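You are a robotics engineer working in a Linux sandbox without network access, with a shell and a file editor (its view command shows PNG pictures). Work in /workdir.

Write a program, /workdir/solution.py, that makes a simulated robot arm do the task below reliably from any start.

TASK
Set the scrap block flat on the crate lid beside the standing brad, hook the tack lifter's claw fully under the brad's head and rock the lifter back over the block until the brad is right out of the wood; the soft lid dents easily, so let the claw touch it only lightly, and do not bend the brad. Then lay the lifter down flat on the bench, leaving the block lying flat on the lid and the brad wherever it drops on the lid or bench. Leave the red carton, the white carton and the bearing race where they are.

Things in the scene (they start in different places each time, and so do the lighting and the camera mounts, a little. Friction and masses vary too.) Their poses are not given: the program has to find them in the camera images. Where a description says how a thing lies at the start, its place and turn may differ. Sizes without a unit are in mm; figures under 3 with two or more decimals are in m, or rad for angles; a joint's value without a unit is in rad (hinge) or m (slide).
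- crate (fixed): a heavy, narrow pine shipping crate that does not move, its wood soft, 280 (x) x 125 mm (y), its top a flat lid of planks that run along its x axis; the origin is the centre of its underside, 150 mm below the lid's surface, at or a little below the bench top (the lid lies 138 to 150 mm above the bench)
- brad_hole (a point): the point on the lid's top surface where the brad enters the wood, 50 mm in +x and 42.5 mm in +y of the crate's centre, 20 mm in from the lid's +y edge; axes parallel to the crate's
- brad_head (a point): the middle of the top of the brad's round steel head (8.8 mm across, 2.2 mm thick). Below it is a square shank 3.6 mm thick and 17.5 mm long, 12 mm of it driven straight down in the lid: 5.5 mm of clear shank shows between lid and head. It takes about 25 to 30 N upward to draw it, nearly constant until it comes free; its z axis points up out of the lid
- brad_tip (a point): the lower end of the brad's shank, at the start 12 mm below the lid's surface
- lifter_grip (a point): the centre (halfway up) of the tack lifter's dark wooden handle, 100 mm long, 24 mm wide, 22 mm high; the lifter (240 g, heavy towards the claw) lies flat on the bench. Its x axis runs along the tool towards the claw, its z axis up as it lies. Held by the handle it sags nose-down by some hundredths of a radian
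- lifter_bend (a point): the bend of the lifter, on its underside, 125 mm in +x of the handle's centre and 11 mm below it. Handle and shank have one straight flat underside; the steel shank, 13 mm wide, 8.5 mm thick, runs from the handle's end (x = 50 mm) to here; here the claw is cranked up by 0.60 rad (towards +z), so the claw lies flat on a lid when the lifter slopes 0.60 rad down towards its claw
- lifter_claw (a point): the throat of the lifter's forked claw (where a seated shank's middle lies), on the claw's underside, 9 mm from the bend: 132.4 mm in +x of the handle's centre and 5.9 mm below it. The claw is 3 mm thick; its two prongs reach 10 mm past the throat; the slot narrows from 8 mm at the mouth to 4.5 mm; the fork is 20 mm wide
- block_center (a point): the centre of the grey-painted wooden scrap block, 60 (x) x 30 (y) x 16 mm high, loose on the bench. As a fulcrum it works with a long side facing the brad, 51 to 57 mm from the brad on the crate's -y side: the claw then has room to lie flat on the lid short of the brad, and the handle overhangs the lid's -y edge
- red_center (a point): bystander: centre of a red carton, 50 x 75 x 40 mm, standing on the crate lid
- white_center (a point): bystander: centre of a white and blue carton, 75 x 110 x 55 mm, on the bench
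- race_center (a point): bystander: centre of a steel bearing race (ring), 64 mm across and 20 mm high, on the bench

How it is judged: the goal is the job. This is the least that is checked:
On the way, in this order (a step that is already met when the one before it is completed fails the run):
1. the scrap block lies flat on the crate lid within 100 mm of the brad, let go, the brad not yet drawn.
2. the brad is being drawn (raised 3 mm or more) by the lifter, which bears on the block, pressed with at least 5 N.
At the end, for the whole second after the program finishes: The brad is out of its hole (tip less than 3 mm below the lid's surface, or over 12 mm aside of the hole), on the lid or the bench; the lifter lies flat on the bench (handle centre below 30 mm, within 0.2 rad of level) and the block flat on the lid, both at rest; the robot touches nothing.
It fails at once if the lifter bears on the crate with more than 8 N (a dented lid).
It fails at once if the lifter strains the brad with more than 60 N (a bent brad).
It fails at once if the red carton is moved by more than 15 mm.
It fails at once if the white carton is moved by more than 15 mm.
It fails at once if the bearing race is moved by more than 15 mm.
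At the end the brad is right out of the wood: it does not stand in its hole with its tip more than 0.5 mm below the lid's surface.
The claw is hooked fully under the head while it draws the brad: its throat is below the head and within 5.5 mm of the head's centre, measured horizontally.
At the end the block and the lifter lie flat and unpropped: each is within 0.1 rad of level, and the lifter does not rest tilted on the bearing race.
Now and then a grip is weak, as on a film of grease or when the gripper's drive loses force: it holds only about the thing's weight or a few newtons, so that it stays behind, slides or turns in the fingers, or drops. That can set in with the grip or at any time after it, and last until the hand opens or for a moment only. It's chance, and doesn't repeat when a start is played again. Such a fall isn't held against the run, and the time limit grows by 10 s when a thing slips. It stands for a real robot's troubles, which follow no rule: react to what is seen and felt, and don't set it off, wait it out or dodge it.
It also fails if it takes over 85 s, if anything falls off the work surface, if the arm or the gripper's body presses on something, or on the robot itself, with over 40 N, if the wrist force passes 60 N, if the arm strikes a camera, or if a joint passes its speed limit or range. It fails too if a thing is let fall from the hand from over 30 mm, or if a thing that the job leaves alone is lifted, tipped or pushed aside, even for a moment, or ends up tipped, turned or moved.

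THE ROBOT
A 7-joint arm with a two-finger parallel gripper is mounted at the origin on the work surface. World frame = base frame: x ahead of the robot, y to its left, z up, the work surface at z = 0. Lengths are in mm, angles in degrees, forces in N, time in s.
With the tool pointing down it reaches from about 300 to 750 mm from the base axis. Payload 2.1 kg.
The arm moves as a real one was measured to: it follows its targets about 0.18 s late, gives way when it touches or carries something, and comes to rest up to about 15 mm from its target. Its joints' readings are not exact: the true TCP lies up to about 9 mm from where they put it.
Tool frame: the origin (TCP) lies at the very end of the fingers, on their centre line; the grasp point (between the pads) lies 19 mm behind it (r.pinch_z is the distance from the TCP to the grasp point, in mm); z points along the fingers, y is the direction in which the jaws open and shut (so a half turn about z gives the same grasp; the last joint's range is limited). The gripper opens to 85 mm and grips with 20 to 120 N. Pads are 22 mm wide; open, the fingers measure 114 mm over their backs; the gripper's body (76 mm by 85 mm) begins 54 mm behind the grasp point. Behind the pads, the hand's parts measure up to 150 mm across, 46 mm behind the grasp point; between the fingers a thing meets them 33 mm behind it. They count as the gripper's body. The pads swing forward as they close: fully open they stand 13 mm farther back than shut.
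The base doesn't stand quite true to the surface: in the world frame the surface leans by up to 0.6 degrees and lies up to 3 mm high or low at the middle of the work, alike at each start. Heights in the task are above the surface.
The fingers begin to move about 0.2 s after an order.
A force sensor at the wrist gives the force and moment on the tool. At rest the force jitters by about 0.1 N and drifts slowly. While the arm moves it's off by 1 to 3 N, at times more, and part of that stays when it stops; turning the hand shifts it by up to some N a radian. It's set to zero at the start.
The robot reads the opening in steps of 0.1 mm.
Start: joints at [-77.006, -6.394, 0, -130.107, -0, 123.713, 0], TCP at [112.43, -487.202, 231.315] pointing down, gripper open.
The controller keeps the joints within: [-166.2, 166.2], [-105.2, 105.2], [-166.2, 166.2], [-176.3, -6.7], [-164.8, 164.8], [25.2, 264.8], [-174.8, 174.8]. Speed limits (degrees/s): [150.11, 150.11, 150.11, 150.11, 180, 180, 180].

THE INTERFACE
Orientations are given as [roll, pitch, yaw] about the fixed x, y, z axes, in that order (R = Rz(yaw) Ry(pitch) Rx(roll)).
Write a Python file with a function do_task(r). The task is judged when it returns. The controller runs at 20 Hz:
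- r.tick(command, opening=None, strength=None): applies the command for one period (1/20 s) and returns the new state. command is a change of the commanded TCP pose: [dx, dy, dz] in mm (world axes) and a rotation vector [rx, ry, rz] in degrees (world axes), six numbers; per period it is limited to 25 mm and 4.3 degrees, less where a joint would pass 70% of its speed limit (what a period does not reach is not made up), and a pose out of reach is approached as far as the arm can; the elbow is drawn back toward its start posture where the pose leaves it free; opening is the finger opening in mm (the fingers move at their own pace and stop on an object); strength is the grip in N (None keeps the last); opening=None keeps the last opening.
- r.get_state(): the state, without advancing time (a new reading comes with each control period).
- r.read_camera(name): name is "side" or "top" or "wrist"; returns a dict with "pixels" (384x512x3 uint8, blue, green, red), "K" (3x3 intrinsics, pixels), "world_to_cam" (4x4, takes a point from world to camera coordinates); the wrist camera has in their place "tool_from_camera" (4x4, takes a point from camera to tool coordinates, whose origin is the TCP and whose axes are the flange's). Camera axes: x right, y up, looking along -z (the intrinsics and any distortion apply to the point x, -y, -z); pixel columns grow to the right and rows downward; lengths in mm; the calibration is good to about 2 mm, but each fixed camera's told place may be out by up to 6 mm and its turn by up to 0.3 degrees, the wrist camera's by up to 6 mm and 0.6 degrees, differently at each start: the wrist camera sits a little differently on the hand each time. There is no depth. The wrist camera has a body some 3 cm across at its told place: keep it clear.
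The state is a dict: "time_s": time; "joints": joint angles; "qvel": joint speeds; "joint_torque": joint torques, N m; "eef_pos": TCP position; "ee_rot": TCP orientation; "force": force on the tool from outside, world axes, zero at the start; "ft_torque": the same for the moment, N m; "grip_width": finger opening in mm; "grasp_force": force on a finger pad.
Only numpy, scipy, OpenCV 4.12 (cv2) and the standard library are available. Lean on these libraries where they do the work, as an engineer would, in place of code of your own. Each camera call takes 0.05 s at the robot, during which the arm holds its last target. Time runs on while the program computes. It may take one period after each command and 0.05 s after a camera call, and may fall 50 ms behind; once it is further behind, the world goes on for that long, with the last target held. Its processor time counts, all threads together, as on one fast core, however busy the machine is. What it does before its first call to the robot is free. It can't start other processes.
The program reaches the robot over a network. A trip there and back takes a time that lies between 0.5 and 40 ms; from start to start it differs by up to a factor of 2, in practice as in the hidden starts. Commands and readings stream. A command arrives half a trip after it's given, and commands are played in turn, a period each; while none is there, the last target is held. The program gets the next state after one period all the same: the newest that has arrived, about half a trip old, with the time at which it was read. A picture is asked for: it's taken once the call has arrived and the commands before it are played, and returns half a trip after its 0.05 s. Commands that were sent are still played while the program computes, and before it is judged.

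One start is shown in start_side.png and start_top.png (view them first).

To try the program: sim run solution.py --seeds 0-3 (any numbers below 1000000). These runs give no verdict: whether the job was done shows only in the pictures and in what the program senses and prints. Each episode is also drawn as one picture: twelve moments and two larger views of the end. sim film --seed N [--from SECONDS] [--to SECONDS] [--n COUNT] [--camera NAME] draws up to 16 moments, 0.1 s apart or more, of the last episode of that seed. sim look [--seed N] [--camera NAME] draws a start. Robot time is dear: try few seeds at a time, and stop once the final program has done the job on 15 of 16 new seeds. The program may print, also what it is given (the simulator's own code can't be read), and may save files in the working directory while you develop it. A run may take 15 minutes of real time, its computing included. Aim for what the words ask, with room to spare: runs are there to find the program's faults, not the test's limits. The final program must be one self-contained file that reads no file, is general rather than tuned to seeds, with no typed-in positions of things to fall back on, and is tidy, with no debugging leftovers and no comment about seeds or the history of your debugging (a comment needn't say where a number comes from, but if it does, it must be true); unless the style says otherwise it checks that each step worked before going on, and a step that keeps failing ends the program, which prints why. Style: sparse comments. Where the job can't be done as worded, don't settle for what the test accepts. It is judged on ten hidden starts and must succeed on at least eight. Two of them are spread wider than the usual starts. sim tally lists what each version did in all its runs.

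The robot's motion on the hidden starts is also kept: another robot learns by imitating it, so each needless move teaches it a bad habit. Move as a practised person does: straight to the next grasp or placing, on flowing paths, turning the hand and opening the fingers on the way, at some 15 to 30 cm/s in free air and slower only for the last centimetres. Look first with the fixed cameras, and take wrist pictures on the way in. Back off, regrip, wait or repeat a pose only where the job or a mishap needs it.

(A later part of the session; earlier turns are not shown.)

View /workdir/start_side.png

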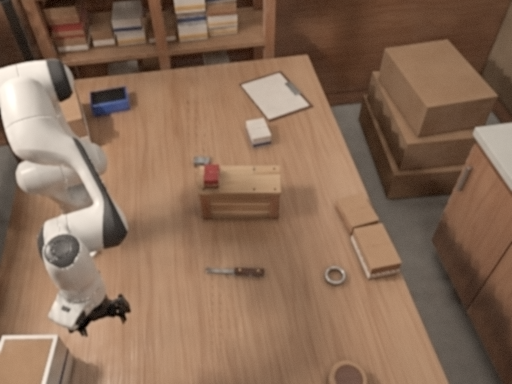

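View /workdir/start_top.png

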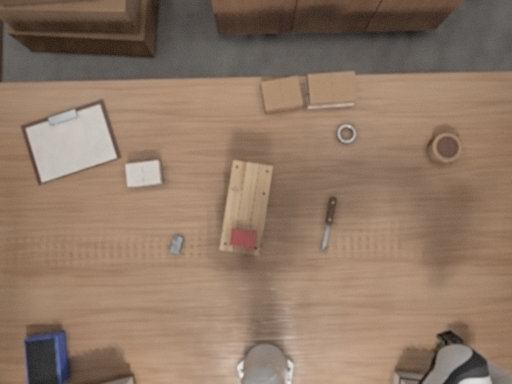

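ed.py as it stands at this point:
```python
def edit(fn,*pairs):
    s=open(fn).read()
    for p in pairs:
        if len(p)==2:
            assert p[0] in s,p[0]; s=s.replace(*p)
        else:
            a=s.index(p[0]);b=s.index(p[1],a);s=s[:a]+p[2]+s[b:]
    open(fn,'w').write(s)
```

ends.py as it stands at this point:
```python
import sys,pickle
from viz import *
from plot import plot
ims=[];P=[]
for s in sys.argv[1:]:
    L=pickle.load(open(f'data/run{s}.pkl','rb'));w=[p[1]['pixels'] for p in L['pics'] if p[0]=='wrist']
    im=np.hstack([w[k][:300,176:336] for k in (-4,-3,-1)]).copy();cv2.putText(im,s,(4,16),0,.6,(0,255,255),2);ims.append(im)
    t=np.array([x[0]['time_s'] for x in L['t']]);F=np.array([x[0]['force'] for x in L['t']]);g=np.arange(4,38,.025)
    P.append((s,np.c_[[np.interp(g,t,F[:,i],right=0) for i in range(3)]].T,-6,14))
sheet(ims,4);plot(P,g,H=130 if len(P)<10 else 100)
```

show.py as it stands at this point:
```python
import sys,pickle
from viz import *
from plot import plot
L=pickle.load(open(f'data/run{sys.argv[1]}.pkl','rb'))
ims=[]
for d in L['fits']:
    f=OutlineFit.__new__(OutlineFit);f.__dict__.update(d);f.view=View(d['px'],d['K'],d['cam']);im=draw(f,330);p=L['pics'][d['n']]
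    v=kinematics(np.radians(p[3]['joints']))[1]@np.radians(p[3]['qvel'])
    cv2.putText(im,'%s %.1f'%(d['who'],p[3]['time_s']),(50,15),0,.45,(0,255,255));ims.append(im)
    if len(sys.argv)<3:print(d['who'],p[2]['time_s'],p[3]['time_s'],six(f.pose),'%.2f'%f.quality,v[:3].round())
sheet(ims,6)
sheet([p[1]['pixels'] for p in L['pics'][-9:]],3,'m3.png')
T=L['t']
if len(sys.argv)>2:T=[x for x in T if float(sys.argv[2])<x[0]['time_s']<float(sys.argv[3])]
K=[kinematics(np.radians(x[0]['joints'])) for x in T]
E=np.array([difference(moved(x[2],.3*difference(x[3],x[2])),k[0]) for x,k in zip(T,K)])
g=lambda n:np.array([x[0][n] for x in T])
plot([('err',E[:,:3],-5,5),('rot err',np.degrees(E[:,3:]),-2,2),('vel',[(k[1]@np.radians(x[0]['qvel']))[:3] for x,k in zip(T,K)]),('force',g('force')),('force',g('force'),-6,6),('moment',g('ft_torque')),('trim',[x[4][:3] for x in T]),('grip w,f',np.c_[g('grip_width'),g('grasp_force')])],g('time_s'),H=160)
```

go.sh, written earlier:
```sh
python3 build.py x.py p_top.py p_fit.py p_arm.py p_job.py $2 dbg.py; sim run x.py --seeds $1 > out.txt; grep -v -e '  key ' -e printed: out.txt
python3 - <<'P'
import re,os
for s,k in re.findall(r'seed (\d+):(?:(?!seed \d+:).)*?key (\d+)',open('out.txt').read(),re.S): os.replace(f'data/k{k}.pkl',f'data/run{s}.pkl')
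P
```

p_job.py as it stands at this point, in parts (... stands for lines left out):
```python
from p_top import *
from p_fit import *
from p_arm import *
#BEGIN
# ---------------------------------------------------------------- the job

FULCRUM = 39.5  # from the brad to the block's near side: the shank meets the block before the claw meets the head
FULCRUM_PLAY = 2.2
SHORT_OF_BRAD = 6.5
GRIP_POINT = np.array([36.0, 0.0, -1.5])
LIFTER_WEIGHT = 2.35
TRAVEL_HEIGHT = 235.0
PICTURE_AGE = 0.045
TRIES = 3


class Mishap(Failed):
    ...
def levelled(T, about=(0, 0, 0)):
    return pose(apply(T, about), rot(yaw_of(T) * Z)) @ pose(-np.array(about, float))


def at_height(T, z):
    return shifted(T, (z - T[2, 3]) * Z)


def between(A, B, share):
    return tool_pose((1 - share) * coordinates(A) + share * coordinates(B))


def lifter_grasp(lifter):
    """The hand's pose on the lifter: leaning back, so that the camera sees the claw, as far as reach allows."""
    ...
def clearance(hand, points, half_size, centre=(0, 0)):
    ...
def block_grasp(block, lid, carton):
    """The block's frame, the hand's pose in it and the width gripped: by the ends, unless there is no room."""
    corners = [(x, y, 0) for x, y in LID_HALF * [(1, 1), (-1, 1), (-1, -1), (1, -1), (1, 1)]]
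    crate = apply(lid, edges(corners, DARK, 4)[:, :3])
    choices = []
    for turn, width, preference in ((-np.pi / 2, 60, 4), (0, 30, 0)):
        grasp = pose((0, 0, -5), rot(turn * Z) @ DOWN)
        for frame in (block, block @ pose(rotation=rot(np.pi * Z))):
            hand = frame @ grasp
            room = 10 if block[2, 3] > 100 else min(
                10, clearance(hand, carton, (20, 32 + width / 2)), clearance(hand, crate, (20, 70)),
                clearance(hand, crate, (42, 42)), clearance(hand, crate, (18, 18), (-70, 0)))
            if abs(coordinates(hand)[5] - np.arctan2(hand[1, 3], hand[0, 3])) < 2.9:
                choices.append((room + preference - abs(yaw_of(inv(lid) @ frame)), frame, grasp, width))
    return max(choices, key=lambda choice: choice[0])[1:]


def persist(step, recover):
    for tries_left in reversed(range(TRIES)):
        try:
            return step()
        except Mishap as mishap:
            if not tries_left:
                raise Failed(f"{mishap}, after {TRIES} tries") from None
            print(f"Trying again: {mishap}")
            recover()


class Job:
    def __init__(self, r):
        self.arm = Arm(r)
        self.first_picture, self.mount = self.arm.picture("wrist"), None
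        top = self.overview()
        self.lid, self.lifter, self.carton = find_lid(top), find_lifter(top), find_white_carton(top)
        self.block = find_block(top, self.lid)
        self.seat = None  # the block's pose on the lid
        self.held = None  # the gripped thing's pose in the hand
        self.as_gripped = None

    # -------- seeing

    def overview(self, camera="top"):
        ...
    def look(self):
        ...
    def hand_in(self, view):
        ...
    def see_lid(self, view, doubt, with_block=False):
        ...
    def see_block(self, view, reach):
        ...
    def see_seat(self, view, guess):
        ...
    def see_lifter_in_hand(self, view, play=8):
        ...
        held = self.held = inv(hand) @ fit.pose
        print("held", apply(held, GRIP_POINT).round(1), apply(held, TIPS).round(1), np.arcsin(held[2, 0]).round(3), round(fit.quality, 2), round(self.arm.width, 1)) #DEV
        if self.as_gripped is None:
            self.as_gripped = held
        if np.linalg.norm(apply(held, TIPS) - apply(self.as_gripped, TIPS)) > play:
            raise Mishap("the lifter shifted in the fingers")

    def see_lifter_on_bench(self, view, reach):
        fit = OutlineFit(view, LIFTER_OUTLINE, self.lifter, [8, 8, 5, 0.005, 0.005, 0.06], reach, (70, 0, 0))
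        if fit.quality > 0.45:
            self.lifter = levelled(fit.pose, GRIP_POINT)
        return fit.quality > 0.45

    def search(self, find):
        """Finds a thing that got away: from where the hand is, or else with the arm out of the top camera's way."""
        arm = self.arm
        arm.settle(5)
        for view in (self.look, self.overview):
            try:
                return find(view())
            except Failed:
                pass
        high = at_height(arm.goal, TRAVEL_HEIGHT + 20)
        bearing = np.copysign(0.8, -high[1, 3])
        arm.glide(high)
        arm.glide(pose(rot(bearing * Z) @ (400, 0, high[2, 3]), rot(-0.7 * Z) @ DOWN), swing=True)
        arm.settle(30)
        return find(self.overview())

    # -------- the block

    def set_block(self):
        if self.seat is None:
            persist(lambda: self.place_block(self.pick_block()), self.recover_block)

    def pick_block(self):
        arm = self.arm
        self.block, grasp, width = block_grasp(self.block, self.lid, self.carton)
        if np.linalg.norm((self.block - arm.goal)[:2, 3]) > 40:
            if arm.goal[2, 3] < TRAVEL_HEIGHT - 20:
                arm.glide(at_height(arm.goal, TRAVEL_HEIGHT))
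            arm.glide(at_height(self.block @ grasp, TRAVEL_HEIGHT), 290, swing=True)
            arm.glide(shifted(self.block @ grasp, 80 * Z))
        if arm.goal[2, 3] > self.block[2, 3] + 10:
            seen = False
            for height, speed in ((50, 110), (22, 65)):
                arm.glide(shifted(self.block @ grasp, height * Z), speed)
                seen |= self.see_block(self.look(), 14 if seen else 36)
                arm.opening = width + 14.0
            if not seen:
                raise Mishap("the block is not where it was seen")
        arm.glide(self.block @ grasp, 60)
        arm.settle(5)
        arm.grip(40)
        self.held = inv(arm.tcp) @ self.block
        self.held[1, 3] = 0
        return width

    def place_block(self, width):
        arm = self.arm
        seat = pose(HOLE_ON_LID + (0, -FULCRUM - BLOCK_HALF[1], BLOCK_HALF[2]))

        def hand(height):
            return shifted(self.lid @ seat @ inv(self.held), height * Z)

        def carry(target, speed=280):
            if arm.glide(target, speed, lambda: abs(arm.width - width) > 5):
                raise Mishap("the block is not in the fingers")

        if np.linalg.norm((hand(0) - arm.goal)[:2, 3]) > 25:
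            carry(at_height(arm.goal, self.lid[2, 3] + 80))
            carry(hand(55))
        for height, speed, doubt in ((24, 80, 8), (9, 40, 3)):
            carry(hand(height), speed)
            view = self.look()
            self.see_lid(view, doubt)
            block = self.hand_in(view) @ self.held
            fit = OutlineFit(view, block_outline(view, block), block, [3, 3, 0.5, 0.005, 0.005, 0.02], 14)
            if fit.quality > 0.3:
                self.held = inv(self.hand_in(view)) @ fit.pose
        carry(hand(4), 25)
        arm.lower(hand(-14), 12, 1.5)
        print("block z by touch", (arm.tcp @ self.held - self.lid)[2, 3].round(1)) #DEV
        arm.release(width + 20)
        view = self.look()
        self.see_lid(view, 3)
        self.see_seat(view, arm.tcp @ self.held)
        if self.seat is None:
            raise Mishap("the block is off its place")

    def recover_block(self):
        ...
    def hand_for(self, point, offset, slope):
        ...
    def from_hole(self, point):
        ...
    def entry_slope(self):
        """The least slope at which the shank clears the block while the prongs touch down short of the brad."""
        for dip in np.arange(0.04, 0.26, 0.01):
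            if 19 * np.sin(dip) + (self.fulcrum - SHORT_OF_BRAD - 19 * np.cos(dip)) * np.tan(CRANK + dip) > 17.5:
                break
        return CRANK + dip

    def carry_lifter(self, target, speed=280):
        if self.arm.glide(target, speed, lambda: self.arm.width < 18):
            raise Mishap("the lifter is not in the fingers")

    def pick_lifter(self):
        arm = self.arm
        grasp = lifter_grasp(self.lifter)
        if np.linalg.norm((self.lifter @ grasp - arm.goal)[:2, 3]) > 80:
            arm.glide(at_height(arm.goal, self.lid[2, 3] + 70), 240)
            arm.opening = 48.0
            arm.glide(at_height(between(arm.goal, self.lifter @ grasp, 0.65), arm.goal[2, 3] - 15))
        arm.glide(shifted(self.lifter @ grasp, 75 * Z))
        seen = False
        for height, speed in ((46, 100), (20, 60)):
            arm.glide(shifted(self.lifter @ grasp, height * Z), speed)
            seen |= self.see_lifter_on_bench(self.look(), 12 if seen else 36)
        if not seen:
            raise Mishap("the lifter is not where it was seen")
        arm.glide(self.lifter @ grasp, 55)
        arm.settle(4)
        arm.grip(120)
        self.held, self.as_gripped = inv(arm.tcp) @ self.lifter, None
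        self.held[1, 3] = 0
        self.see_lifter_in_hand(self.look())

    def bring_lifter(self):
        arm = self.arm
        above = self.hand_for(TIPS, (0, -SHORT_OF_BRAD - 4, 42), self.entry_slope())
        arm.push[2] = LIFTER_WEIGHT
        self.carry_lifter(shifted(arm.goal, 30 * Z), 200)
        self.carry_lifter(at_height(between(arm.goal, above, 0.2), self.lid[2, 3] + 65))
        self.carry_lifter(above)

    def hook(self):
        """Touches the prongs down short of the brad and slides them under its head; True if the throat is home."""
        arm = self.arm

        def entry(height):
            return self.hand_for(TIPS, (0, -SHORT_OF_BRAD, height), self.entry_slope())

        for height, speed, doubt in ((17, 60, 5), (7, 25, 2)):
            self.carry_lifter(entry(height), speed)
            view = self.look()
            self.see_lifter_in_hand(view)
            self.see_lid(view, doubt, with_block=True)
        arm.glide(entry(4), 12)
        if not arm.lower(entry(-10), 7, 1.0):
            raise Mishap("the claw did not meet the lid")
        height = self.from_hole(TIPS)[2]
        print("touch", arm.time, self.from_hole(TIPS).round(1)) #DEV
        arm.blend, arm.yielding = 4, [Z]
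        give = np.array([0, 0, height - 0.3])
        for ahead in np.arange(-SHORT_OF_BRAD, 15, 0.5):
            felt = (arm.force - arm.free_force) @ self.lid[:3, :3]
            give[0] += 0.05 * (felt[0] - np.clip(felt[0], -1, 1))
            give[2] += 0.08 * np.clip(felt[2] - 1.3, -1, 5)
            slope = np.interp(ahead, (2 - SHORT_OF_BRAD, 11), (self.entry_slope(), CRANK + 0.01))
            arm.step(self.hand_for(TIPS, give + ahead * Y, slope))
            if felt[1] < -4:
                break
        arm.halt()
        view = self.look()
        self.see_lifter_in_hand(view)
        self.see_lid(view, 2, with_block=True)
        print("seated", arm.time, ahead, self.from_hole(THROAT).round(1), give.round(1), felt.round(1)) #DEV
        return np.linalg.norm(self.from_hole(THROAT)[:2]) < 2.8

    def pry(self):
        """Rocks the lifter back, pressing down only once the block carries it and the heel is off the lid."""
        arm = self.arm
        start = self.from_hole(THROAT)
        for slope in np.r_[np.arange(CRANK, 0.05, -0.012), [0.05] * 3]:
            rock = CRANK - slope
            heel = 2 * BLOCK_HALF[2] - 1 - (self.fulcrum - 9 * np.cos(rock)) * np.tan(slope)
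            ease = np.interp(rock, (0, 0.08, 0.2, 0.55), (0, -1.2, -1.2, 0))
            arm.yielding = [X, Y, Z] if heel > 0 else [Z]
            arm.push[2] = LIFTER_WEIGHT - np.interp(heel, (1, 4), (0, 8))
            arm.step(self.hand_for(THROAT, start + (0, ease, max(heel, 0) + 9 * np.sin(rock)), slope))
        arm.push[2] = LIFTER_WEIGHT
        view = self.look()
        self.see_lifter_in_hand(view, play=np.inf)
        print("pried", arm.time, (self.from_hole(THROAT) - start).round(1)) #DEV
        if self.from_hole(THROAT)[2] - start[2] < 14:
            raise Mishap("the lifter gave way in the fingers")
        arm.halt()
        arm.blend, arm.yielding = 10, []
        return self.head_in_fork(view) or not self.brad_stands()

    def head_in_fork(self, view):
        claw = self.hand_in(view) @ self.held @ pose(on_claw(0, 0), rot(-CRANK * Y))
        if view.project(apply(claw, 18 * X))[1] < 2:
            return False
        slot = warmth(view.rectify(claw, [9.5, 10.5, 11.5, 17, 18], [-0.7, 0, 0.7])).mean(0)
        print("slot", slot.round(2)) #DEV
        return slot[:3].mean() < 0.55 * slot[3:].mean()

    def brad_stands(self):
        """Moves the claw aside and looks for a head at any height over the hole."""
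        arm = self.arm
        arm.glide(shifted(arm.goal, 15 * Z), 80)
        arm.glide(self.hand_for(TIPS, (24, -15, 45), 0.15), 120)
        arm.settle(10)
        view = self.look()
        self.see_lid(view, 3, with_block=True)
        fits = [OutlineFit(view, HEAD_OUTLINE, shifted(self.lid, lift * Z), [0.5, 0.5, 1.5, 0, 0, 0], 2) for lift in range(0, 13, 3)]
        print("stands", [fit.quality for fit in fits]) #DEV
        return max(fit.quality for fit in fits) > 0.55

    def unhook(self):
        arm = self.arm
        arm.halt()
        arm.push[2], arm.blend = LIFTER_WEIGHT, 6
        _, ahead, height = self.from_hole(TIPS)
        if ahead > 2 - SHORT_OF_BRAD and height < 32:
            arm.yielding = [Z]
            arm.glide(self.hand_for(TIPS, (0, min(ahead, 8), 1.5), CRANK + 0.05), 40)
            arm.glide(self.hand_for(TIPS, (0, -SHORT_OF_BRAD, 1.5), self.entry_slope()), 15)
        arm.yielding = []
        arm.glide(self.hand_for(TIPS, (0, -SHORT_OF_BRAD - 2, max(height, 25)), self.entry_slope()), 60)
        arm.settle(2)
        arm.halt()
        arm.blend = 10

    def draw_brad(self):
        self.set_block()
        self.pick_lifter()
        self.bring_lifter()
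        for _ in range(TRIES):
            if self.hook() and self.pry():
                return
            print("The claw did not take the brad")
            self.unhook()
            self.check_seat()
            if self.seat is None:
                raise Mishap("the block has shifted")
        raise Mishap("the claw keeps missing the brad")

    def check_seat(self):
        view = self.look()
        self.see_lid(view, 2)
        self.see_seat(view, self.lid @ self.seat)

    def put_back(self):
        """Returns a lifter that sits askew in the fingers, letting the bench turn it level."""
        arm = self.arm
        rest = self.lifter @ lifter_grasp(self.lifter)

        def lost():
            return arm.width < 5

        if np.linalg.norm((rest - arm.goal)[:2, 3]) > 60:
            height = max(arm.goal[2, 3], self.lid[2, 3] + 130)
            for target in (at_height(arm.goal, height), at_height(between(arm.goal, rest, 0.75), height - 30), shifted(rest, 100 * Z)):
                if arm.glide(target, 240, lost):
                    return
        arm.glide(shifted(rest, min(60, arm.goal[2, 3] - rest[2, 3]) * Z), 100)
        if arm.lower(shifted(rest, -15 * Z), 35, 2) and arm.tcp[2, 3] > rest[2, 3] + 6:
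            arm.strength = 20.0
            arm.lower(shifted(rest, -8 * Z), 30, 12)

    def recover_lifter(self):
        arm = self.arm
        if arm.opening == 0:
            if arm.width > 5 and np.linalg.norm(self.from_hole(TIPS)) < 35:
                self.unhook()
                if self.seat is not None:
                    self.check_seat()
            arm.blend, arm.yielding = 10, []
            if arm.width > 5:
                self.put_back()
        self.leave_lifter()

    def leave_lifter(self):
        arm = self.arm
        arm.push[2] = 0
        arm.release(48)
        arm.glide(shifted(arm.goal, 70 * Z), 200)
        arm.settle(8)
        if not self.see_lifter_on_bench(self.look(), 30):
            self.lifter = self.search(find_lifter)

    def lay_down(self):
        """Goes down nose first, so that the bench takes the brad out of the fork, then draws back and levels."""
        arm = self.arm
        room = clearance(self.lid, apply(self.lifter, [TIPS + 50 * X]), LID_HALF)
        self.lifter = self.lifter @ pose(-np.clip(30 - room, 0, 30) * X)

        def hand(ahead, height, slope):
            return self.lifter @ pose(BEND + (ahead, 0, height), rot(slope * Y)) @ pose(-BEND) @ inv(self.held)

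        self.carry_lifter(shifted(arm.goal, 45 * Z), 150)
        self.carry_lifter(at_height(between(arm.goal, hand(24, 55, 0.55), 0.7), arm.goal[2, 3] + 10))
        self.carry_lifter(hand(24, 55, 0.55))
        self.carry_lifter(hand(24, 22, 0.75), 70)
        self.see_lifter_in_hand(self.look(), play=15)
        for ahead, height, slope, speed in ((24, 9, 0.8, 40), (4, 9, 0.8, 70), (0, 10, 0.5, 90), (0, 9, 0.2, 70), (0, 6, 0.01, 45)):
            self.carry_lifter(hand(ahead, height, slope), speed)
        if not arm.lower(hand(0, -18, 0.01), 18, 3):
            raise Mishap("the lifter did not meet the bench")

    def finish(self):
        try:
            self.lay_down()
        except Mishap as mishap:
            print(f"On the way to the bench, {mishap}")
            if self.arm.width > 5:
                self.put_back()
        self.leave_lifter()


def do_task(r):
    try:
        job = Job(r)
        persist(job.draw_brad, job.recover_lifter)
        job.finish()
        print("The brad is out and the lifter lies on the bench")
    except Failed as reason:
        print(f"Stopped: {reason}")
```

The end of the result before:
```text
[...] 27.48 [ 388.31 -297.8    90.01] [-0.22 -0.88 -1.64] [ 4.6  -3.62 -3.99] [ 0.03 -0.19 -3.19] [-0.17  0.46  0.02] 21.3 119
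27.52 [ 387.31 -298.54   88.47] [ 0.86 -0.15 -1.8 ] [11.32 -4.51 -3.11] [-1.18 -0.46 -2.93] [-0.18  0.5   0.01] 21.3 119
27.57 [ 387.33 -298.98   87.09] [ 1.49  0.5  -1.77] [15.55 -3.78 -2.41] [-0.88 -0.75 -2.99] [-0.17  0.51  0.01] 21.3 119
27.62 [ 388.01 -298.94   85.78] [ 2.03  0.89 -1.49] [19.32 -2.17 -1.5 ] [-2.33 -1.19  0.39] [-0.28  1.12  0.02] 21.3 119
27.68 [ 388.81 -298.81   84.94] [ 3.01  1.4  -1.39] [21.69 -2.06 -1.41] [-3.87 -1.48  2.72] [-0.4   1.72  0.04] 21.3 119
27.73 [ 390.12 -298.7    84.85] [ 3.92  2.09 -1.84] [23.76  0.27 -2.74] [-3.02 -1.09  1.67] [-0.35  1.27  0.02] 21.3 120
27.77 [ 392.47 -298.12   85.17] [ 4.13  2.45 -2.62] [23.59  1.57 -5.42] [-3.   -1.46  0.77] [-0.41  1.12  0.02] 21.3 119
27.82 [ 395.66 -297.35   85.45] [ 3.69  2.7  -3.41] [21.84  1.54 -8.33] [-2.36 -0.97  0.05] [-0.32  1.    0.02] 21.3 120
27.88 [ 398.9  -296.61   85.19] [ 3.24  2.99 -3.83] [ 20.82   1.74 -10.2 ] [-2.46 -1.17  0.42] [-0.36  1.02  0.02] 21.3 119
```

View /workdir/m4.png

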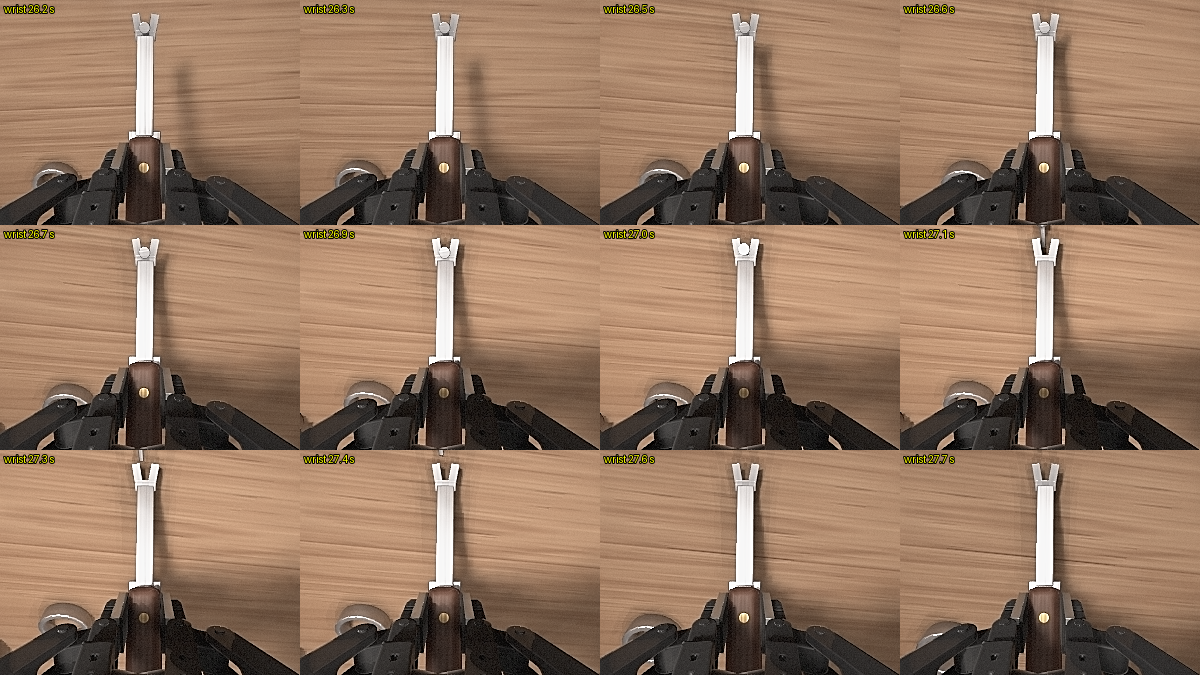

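```bash
cd /workdir; python3 - <<'E'
from ed import edit
edit('p_arm.py',("speed + 4 * to_joints","speed + 3 * to_joints"),("0.85 * FRICTION","0.8 * FRICTION"),("self.trim + 4.5 *","self.trim + 4 *"),
("        self.last_tick = self.time\n\n","""        self.last_tick = self.time
        self.slack = self.slack + DT if self.state["grasp_force"] < 0.35 * self.strength else 0.0

"""),("        self.free_force = self.force\n","        self.free_force = self.force\n        self.slack = 0.0\n"),
("            return min(readings","    def grip","""            excess = min(readings[-1][2], readings[-2][2]) - self.free_force[2]
            return excess > (force if self.velocity[2] > -0.5 * speed else 2 * force)

        self.yielding = [Z]
        touched = self.glide(target, speed, held_up)
        self.yielding = []
        self.halt()
        return touched

"""))
edit('p_job.py',("0.0, -1.5]","0.0, -1.0]"),
("""lambda: self.arm.width < 18):
            raise Mishap("the lifter is not in the fingers")""","""self.grip_lost):
            raise Mishap("the grip on the lifter gave way")"""),
("    def carry_lifter","    def grip_lost(self):\n        return self.arm.width < 18 or self.arm.slack > 0.22\n\n    def carry_lifter"),
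("- 4, 42), self","- 4, 58), self"),("self.lid[2, 3] + 65))\n        self.carry_lifter(above)\n","self.lid[2, 3] + 80))\n        self.carry_lifter(above)\n        self.see_lifter_in_hand(self.look())\n        self.carry_lifter(shifted(above, -22 * Z), 130)\n"),
("entry(-10), 7, 1.0","entry(-10), 7, 0.9"),
("""slope))
        arm.push[2] = LIFTER_WEIGHT
        view""","""slope))
            if self.grip_lost() or np.linalg.norm(arm.force) > 25:
                break
        arm.push[2] = LIFTER_WEIGHT
        view"""),
("        if view.project(apply(claw","    def brad_stands","""        if view.project(apply(claw, 12 * X))[1] < 1:
            return False
        slot = warmth(view.rectify(claw, [9.5, 10.5, 11.5], [-0.7, 0, 0.7])).mean()
        wood = np.median(warmth(view.rectify(self.lid, np.arange(85, 115, 3), np.arange(-30, 30, 3))))
        print("slot", slot.round(2), wood.round(2)) #DEV
        return slot < 0.55 * wood

"""),
("        if np.linalg.norm((rest - arm.goal)","    def recover_lifter","""        way = []
        if clearance(self.lid, [arm.goal[:3, 3]], LID_HALF) < 110 and arm.goal[2, 3] > 100:
            height = max(arm.goal[2, 3], self.lid[2, 3] + 130)
            way = [at_height(arm.goal, height), at_height(between(arm.goal, rest, 0.7), height - 20)]
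        for target in way + [shifted(rest, min(80, arm.goal[2, 3] - rest[2, 3]) * Z)]:
            if arm.glide(target, 220, lost):
                return
        arm.settle(15)
        if arm.lower(shifted(rest, -20 * Z), 40, 3) and arm.tcp[2, 3] > rest[2, 3] + 6:
            arm.strength = 20.0
            arm.lower(shifted(rest, -25 * Z), 30, 10)

"""),
("        for ahead, height, slope, speed in","    def finish","""        arm.yielding = [Z]
        for ahead, height, slope, speed in ((24, 9, 0.8, 40), (4, 9, 0.8, 70), (0, 10, 0.5, 90), (0, 9, 0.2, 70), (0, 6, 0.01, 45)):
            self.carry_lifter(hand(ahead, height, slope), speed)
        if not arm.lower(hand(0, -25, 0.01), 18, 3):
            raise Mishap("the lifter did not meet the bench")
        print("laid", (arm.tcp - hand(0, 0, 0.01))[2, 3].round(1)) #DEV
        if arm.tcp[2, 3] > hand(0, 4, 0.01)[2, 3]:  # propped on a brad that is wedged in the fork
            arm.lower(hand(0, -25, 0.01), 25, 6)

"""),
("            if not tries_left:","class Job","""            print(f"Mishap: {mishap}")
            recover()
            if not tries_left:
                raise Failed(f"{mishap}, after {TRIES} tries") from None


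"""))
E
cat > mkinj.py <<'E'
import sys
m,delay,op=sys.argv[1:4]
open('inj.py','w').write(f'''#BEGIN
_I=dict(t=None,done=False)
_m=Job.{m}
def _w(s,*a):
    if _I['t'] is None:
        _I['t']=s.arm.time+{delay};r=s.arm.r;tk=r.tick
        def tick(c,o,st):
            if not _I['done'] and s.arm.time>_I['t']:
                if o>0:_I['done']=True
                else:
                    o={op}
                    if o>60 and s.arm.time>_I['t']+.5:_I['done']=True
            return tk(c,o,st)
        r.tick=tick;print('inject at',_I['t'])
    return _m(s,*a)
Job.{m}=_w
''')
E
python3 mkinj.py bring_lifter 0.8 23.6; bash go.sh 2 inj.py;python3 mkinj.py pry 0.8 23.6; bash go.sh 6 inj.py; python3 mkinj.py place_block 0.4 66; bash go.sh 7 inj.py
```

```text
seed 2: ran (40.88 s, 0.33 s of it while the program computed)
  peaks (forces smoothed over 0.04 s; joint_speed as a share of its limit): {'wrist_N': 6.69, 'joint_speed': 0.43}
    block z by touch 7.7
    seat -0.7 39.4 -0.003 0.94
    held [ 1.3 -0.1  0.1] [-87.   -1.   56.4] 0.575 0.78 21.2
    inject at 15.875
    Mishap: the grip on the lifter gave way
    held [ 0.2 -0.  -0. ] [-88.   -0.5  56.4] 0.576 0.77 21.3
    held [ 0.3 -0.   0. ] [-87.8  -0.1  56.5] 0.576 0.74 21.3
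    held [ 0.3 -0.   0. ] [-87.9  -0.3  56.4] 0.576 0.63 21.3
    held [ 0.4 -0.  -0. ] [-87.6  -0.2  56.7] 0.579 0.72 21.3
    touch 28.3417 [ 0.5 -7.2 -1. ]
    held [0.4 0.  0. ] [-87.5  -0.1  56.8] 0.58 0.66 21.3
    seated 30.5583 14.5 [ 0.5 -0.2 -1.3] [ 0.   0.  -2.3] [-0.5 -2.3  2.1]
    held [ 0.3 -0.1  0. ] [-88.5  -0.4  55.5] 0.566 0.61 21.3
    pried 33.025 [-1.9  3.1 17.4]
    slot 0.11 0.44
    held [0.3 0.1 0.1] [-87.6  -0.4  56.9] 0.58 0.74 21.3
    laid -1.2
    The brad is out and the lifter lies on the bench
seed 2 drawn, picture: /workdir/pics/film_27_2.png
1 run
seed 6: ran (60.29 s, 0.51 s of it while the program computed)
  peaks (forces smoothed over 0.04 s; joint_speed as a share of its limit): {'wrist_N': 16.2, 'joint_speed': 0.43}
    block z by touch 7.2
    seat -0.8 40.1 0.002 0.78
    held [ 0.4 -0.1  0.7] [-87.5   0.2  57.5] 0.581 0.99 21.1
    Mishap: the grip on the lifter gave way
    held [ 0.4 -0.2  0.3] [-87.8  -0.2  56.7] 0.575 0.99 21.2
    held [ 0.6 -0.   0.1] [-87.3   0.2  57. ] 0.582 0.66 21.2
    held [0.5 0.  0.1] [-87.3   0.2  57.1] 0.583 0.7 21.2
    held [ 0.6  0.3 -0.1] [-87.2   0.1  56.9] 0.582 0.7 21.2
    touch 27.0583 [-0.2 -6.4 -1.2]
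    held [ 0.6  0.3 -0.1] [-87.3   0.1  56.7] 0.581 0.64 21.2
    seated 29.275 14.5 [ 0.5  0.1 -1.3] [ 0.  0. -2.] [-0.5 -2.   2.2]
    inject at 30.075
    held [ 1.5  0.1 -0.6] [-82.1   0.3  62.5] 0.653 0.62 23.7
    pried 30.6417 [-1.5  0.5  3. ]
    Mishap: the lifter gave way in the fingers
    seat -0.0 39.9 0.011 0.55
    held [ 0.4 -0.2  0.1] [-88.   -0.1  56.2] 0.572 1.0 21.2
    held [ 0.7  0.2 -0.1] [-87.4   0.1  56.4] 0.577 0.63 21.2
    held [ 0.7  0.2 -0.1] [-87.5   0.2  56.3] 0.576 0.67 21.2
    held [ 0.7  0.2 -0.2] [-87.5   0.1  56.3] 0.576 0.71 21.2
    touch 47.4583 [-0.1 -6.5 -1.3]
    held [ 0.6  0.4 -0.1] [-87.7   0.1  56.1] 0.574 0.6 21.2
    seated 49.6667 14.5 [ 0.5  0.4 -1.1] [ 0.   0.  -1.9] [-0.4 -1.6  2. ]
    held [ 0.3  0.2 -0. ] [-88.2   0.2  55.9] 0.57 0.7 21.2
    pried 52.1333 [-2.6  2.5 16.3]
    slot 0.08 0.41
    held [ 0.4 -0.2 -0.1] [-87.7  -0.2  56.5] 0.577 0.65 21.2
    laid -0.6
    The brad is out and the lifter lies on the bench
seed 6 drawn, picture: /workdir/pics/film_28_6.png
1 run
seed 7: ran (35.58 s, 0.41 s of it while the program computed)
  peaks (forces smoothed over 0.04 s; joint_speed as a share of its limit): {'wrist_N': 7.67, 'joint_speed': 0.43}
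    inject at 6.108300000000001
    Mishap: the block is not in the fingers
    block z by touch 7.3
    seat -0.8 39.5 0.005 0.94
    held [0.7 0.1 0.6] [-87.   -0.2  57.7] 0.584 0.99 21.1
    held [0.6 0.4 0.7] [-86.7  -0.3  58.5] 0.592 0.65 21.1
    held [0.6 0.2 0.8] [-86.7  -0.4  58.4] 0.591 0.73 21.1
    held [0.7 0.2 0.7] [-86.4  -0.3  58.7] 0.595 0.78 21.1
    touch 23.125 [ 0.4 -7.  -1.1]
    held [0.8 0.  0.6] [-86.4  -0.   58.6] 0.594 0.74 21.1
    seated 25.3333 14.5 [ 0.3  0.  -1.2] [ 0.  0. -2.] [-0.2 -2.1  2.2]
    held [0.7 0.  0.5] [-87.3  -0.2  57.3] 0.581 0.79 21.1
    pried 27.8 [-2.   3.3 17.5]
    slot 0.08 0.4
    held [ 0.8 -0.   0.6] [-86.5  -0.4  58.3] 0.591 0.84 21.1
    laid -0.8
    The brad is out and the lifter lies on the bench
seed 7 drawn, picture: /workdir/pics/film_29_7.png
1 run
```

```bash
cd /workdir; python3 ends.py 2 6 7; cp m.png m4.png; python3 show.py 6 13 44 >/dev/null
```

View /workdir/m2.png

View /workdir/m4.png

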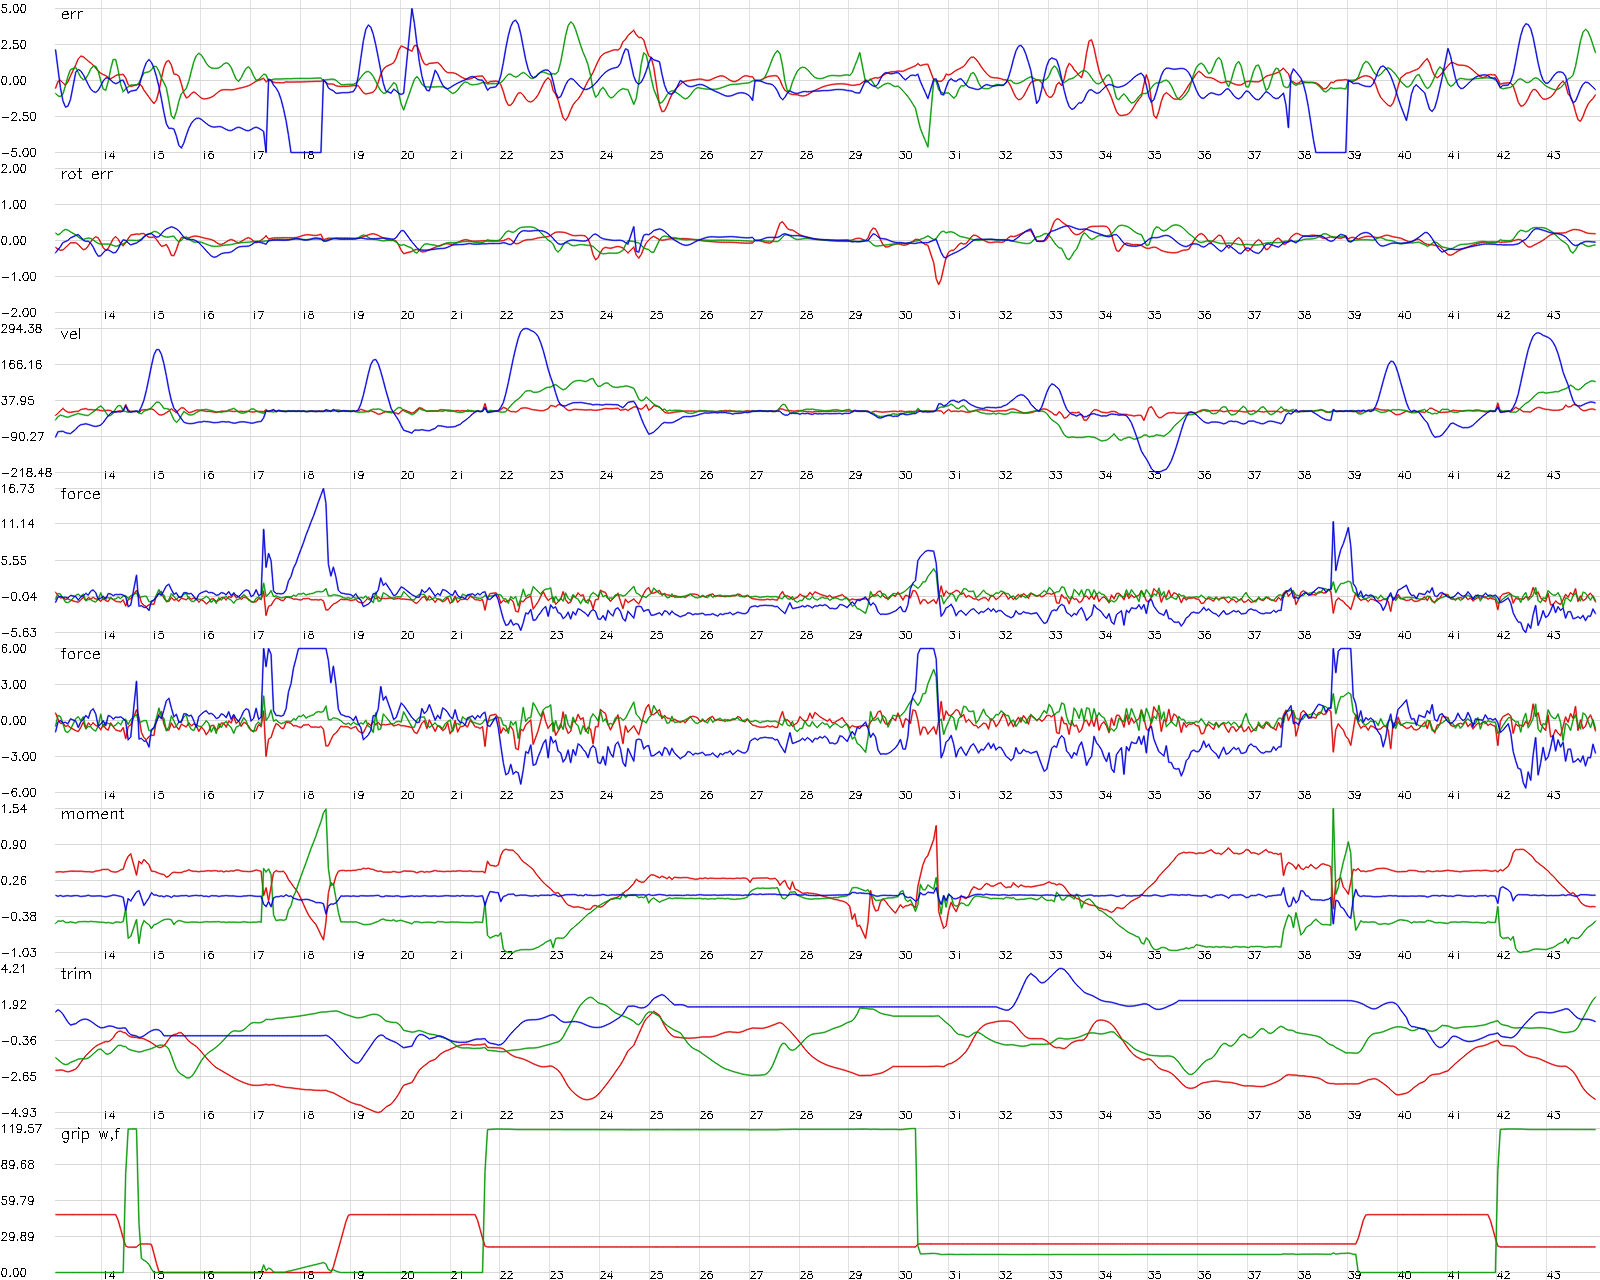

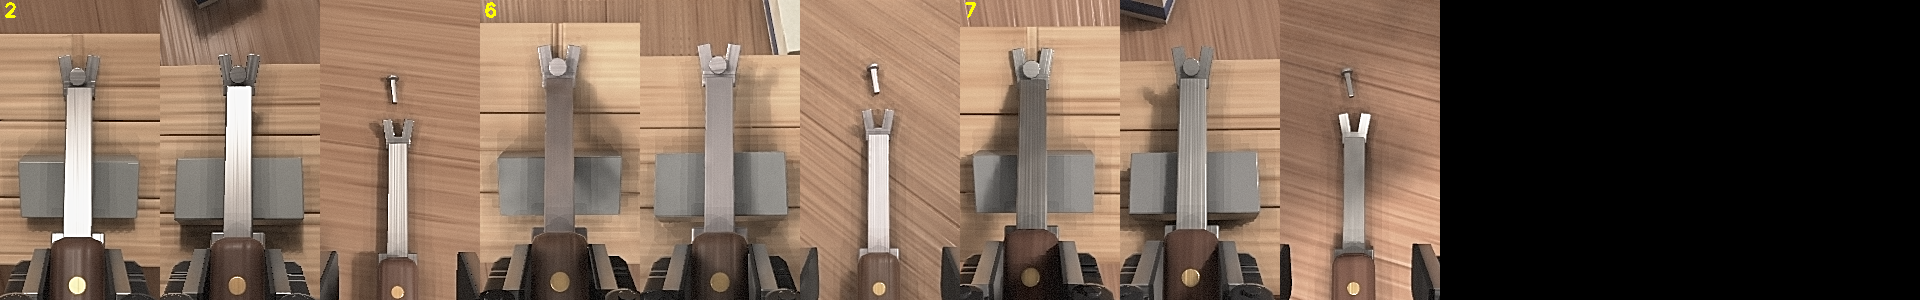

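```bash
cd /workdir; python3 - <<'E'
from ed import edit
edit('p_arm.py',("def lower(self, target, speed, force):","def lower(self, target, speed, force, unless=lambda: False):"),("self.glide(target, speed, held_up)","self.glide(target, speed, lambda: held_up() or unless())"),("        return touched\n","        return touched and not unless()\n"))
edit('p_job.py',("TRIES = 3","TRIES = 4"),
("        self.as_gripped = None\n\n","        self.as_gripped = None\n        self.rest = self.lifter  # the lifter's place on the bench\n        self.pried = self.drawn = False\n\n"),
("    def see_lifter_on_bench","    def search",'''    def see_lifter_lying(self, view, reach):
        fit = OutlineFit(view, LIFTER_OUTLINE, self.lifter, [8, 8, 5, 0.005, 0.005, 0.06], reach, (70, 0, 0))
        if fit.quality > 0.45:
            self.lifter = fit.pose if on_crate(self.lifter) else levelled(fit.pose, GRIP_POINT)
        return fit.quality > 0.45

    def find_lifter_on_lid(self, view):
        best = None
        for turn in sorted(np.arange(-0.56, 0.57, 0.07), key=abs):
            for slope in (0.4, 0.0):
                guess = self.lid @ pose(HOLE_ON_LID + (0, -FULCRUM, 16), rot((np.pi / 2 + turn) * Z) @ rot(slope * Y))
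                fit = OutlineFit(view, LIFTER_OUTLINE, guess @ pose(35 * X - BEND), [20, 20, 8, 0.01, 0.15, 0.05], 50, (70, 0, 0))
                best = fit if best is None or fit.quality > best.quality else best
            if best.quality > 0.62:
                break
        return best.pose if best.quality > 0.5 else None

'''),("see_lifter_on_bench","see_lifter_lying"),
("def between","def on_crate(T):\n    return T[2, 3] > LID_HEIGHT - 30\n\n\ndef between"),("block[2, 3] > 100","on_crate(block)"),("arm.goal[2, 3] > 100","on_crate(arm.goal)"),
("        arm.glide(shifted(self.lifter @ grasp, 75 * Z))\n","            arm.glide(shifted(self.lifter @ grasp, 75 * Z))\n"),
("        self.held[1, 3] = 0\n        self.see_lifter_in_hand(self.look())\n","""        self.held[1, 3] = 0
        if not on_crate(self.lifter):
            self.rest = self.lifter
        self.see_lifter_in_hand(self.look())
"""),
("        if self.from_hole(THROAT)[2] - start[2] < 14:","        if self.grip_lost() or self.from_hole(THROAT)[2] - start[2] < 14:"),
("            if self.grip_lost() or np.linalg.norm(arm.force)","            self.pried |= heel > 5\n            if self.grip_lost() or np.linalg.norm(arm.force)"),
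("            if felt[1] < -4:\n                break\n","            if self.grip_lost():\n                raise Mishap(\"the grip on the lifter gave way\")\n            if felt[1] < -4:\n                break\n"),
("    def unhook","    def check_seat",'''    def unhook(self):
        """Backs the claw out from under the head, if it is there, and lifts it clear."""
        arm = self.arm
        arm.halt()
        arm.push[2], arm.blend = LIFTER_WEIGHT, 6
        aside, ahead, height = self.from_hole(TIPS)
        if abs(aside) < 6 and 2 - SHORT_OF_BRAD < ahead < 16 and height < 20:
            arm.yielding = [Z]
            arm.glide(self.hand_for(TIPS, (aside, min(ahead, 8), 1), CRANK + 0.05), 40)
            arm.glide(self.hand_for(TIPS, (aside, -SHORT_OF_BRAD - 1, 1), self.entry_slope()), 15)
        arm.yielding = []
        self.carry_lifter(shifted(arm.goal, 5 * Z), 25)
        self.carry_lifter(shifted(arm.goal, 22 * Z), 70)
        arm.settle(4)
        arm.halt()
        arm.blend = 10

    def draw_brad(self):
        if on_crate(self.lifter):
            self.check_seat()
        else:
            self.bring_lifter()
        if self.pried and not self.brad_stands():
            return
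        for _ in range(3):
            if self.hook() and self.pry():
                return
            print("The claw did not take the brad")
            self.unhook()
            self.check_seat()
        raise Mishap("the claw keeps missing the brad")

'''),
("    def check_seat","    def lay_down",'''    def check_seat(self):
        self.carry_lifter(self.hand_for(TIPS, (0, -SHORT_OF_BRAD, 30), CRANK), 80)
        self.arm.settle(8)
        view = self.look()
        self.see_lid(view, 2)
        self.see_seat(view, self.lid @ self.seat)
        if self.seat is None:
            raise Mishap("the block has shifted")

    def put_back(self):
        """Returns a lifter that may sit askew in the fingers, letting the bench turn it level."""
        arm = self.arm
        self.lifter = self.rest
        rest = self.rest @ lifter_grasp(self.rest)

        def lost():
            return arm.width < 10

        way = []
        if clearance(self.lid, [arm.goal[:3, 3]], LID_HALF) < 110 and on_crate(arm.goal):
            height = max(arm.goal[2, 3], self.lid[2, 3] + 130)
            way = [at_height(between(arm.goal, rest, 0.1), height), at_height(between(arm.goal, rest, 0.7), height - 20)]
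        for target in way + [shifted(rest, min(80, arm.tcp[2, 3] - rest[2, 3]) * Z)]:
            if lost() or arm.glide(target, 220, lost):
                return
        arm.settle(15, lost)
        if arm.lower(shifted(rest, -20 * Z), 40, 3, lost) and arm.tcp[2, 3] > rest[2, 3] + 6:
            arm.strength = 20.0
            arm.lower(shifted(rest, -15 * Z), 30, 8, lost)

    def rest_on_block(self):
        """Lets the handle down until block and lid carry the lifter."""
        arm = self.arm
        arm.halt()
        slope = -np.arcsin((arm.tcp @ self.held)[2, 0])
        edge = self.lid @ pose(HOLE_ON_LID + (0, -self.fulcrum, 2 * BLOCK_HALF[2]))
        arm.push[2], arm.yielding = 0, [X, Y, Z]
        arm.glide(edge @ pose(rotation=rot(max(0, slope - 0.45) * X)) @ inv(edge) @ arm.tcp, 40)
        arm.settle(6)
        arm.halt()

    def recover_lifter(self):
        arm = self.arm
        if arm.opening == 0:
            if np.linalg.norm(self.from_hole(THROAT)) < 24:
                self.rest_on_block()
            else:
                arm.blend, arm.yielding = 10, []
                self.put_back()
        self.leave_lifter()

    def leave_lifter(self):
        """Opens, rises and sees where the lifter lies."""
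        arm = self.arm
        arm.push[2] = 0
        arm.release(48)
        arm.blend, arm.yielding = 10, []
        if clearance(self.lid, [arm.goal[:3, 3]], LID_HALF) < 70 and on_crate(arm.goal):
            arm.glide(at_height(arm.goal, max(arm.goal[2, 3], self.lid[2, 3] + 90)), 200)
            arm.glide(self.lid @ pose(HOLE_ON_LID + (0, -105, 130), rot(np.pi / 2 * Z) @ rot((np.pi - 0.15) * Y)), 200)
            arm.settle(5)
            found = self.find_lifter_on_lid(self.look())
            if found is not None:
                self.lifter = found
                return
        else:
            arm.glide(at_height(arm.goal, max(arm.goal[2, 3], 85)), 200)
            arm.settle(8)
            if not on_crate(self.lifter) and self.see_lifter_lying(self.look(), 30):
                return
        self.lifter = self.search(find_lifter)

'''),
("        room = clearance(self.lid, apply(self.lifter","\n\n        def hand(ahead","        room = clearance(self.lid, apply(self.rest, [TIPS + 50 * X]), LID_HALF)\n        self.lifter = self.rest @ pose(-np.clip(30 - room, 0, 30) * X)"),
("    def finish","def do_task",'''    def attempt(self):
        if self.drawn and not on_crate(self.lifter):
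            return
        if self.seat is None and not on_crate(self.lifter):
            persist(lambda: self.place_block(self.pick_block()), self.recover_block)
        self.pick_lifter()
        if on_crate(self.lifter):
            self.unhook()
        if not self.drawn:
            self.draw_brad()
            self.drawn = True
        self.lay_down()
        self.leave_lifter()


'''),("    def set_block","    def pick_block",""),("persist(job.draw_brad, job.recover_lifter)\n        job.finish()","persist(job.attempt, job.recover_lifter)"))
E
python3 mkinj.py pry 1.1 23.95; bash go.sh 9 inj.py;python3 mkinj.py hook 0.5 25; bash go.sh 10 inj.py; python3 mkinj.py bring_lifter 1.2 24.5; bash go.sh 11 inj.py
```

```text
seed 9: ran (56.36 s, 0.62 s of it while the program computed)
  peaks (forces smoothed over 0.04 s; joint_speed as a share of its limit): {'wrist_N': 8.71, 'joint_speed': 0.43}
    block z by touch 8.4
    seat 0.1 40.0 0.004 0.99
    held [ 1.3 -0.2  0.2] [-87.1  -1.   56.3] 0.573 0.98 21.1
    held [ 5.1 -0.   3.4] [-78.8   0.   66. ] 0.648 0.77 20.4
    Mishap: the lifter shifted in the fingers
    held [ 0.4 -0.2  0.2] [-88.2  -0.5  56.1] 0.57 0.99 21.2
    held [ 0.3 -0.1  0.3] [-88.1  -0.5  56.3] 0.572 0.63 21.2
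    held [0.4 0.  0.3] [-87.9  -0.2  56.5] 0.573 0.75 21.2
    held [0.4 0.  0.3] [-88.   -0.2  56.3] 0.571 0.75 21.2
    touch 30.25 [-0.1 -6.5 -0. ]
    held [0.5 0.  0.5] [-87.9  -0.3  56.6] 0.573 0.73 21.2
    seated 32.4667 14.5 [ 0.1 -0.1 -0.6] [ 0.   0.  -1.3] [-0.1 -1.8  0.6]
    inject at 33.566700000000004
    held [-1.   0.   1.5] [-86.8  -0.1  61.4] 0.617 0.79 24.0
    pried 34.125 [-1.6  1.7  1.4]
    Mishap: the lifter gave way in the fingers
    held [-0.4  0.1  0.6] [-89.2   0.5  56.2] 0.566 0.74 21.3
    seat 1.8 41.5 0.035 0.51
    stands [np.float64(1.0), np.float64(1.0), np.float64(1.0), np.float64(0.09375), np.float64(0.21875)]
    held [-0.4  0.2  0.8] [-89.    0.5  56.4] 0.567 0.8 21.3
    held [-0.3  0.2  0.8] [-89.1   0.6  56.3] 0.565 0.84 21.3
    touch 44.1417 [ 0.  -6.5 -0.2]
    held [-0.2  0.2  0.9] [-88.9   0.5  56.6] 0.567 0.75 21.3
    seated 46.35 14.5 [-0.1 -0.5 -0.2] [ 0.   0.  -1.8] [-0.4 -1.8  1.4]
    held [-0.3  0.2  1. ] [-89.6   0.8  55.7] 0.557 0.63 21.3
    pried 48.8167 [-2.2  2.3 16.6]
    slot 0.11 0.42
    held [-0.2 -0.   0.9] [-88.9   0.1  56.6] 0.568 0.81 21.3
    laid -0.7
    The brad is out and the lifter lies on the bench
seed 9 drawn, picture: /workdir/pics/film_30_9.png
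1 run
seed 10: ran (37.56 s, 2.22 s of it while the program computed)
  peaks (forces smoothed over 0.04 s; joint_speed as a share of its limit): {'wrist_N': 8.11, 'joint_speed': 0.43}
    block z by touch 6.9
    seat -0.4 39.1 0.005 0.96
    held [ 0.8 -0.2  0.2] [-87.5  -0.7  56.5] 0.574 0.98 21.2
    held [0.9 0.1 0.1] [-86.9  -0.9  57. ] 0.582 0.52 21.2
    inject at 17.5583
    held [ 0.9 -0.5  0.1] [-86.9  -0.4  57.1] 0.582 0.62 21.2
    held [-0.   0.3  0.7] [-87.2  -0.5  58.6] 0.594 0.65 25.0
    Mishap: the claw did not meet the lid
    Mishap: the lifter is not where it was seen
    Mishap: the lifter is not where it was seen
    Mishap: the lifter is not where it was seen
    Stopped: the lifter is not where it was seen, after 4 tries
seed 10 drawn, picture: /workdir/pics/film_31_10.png
1 run
seed 11: ran (41.14 s, 0.41 s of it while the program computed)
  peaks (forces smoothed over 0.04 s; joint_speed as a share of its limit): {'wrist_N': 7.83, 'joint_speed': 0.43}
    block z by touch 5.2
    seat -0.9 38.8 0.002 0.95
    held [ 0.5 -0.1  0.1] [-87.6  -0.5  56.6] 0.577 0.98 21.2
    inject at 15.35
    Mishap: the grip on the lifter gave way
    held [0.  0.1 0.4] [-88.    0.2  57. ] 0.579 1.0 21.3
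    held [-0.9  0.1 -0.8] [-90.2   0.1  53.8] 0.555 0.5 21.3
    held [-0.4  0.2 -1.1] [-87.5   0.2  57. ] 0.595 0.65 21.3
    held [-0.4  0.2 -1.2] [-87.4   0.2  57. ] 0.596 0.7 21.3
    touch 29.7583 [ 0.2 -7.  -0.2]
    held [-0.4  0.2 -1.3] [-87.3   0.2  57.1] 0.599 0.74 21.3
    seated 31.975 14.5 [ 0.6 -0.1 -0.9] [ 0.   0.  -0.7] [-0.7 -3.3  2.8]
    held [-0.6  0.1 -1.4] [-88.    0.2  56.2] 0.59 0.7 21.3
    pried 34.4417 [-2.3  3.  17.6]
    slot 0.07 0.42
    held [-0.6  0.5 -1.3] [-87.3   0.4  57.3] 0.601 0.66 21.3
    laid 1.1
    The brad is out and the lifter lies on the bench
seed 11 drawn, picture: /workdir/pics/film_32_11.png
1 run
```

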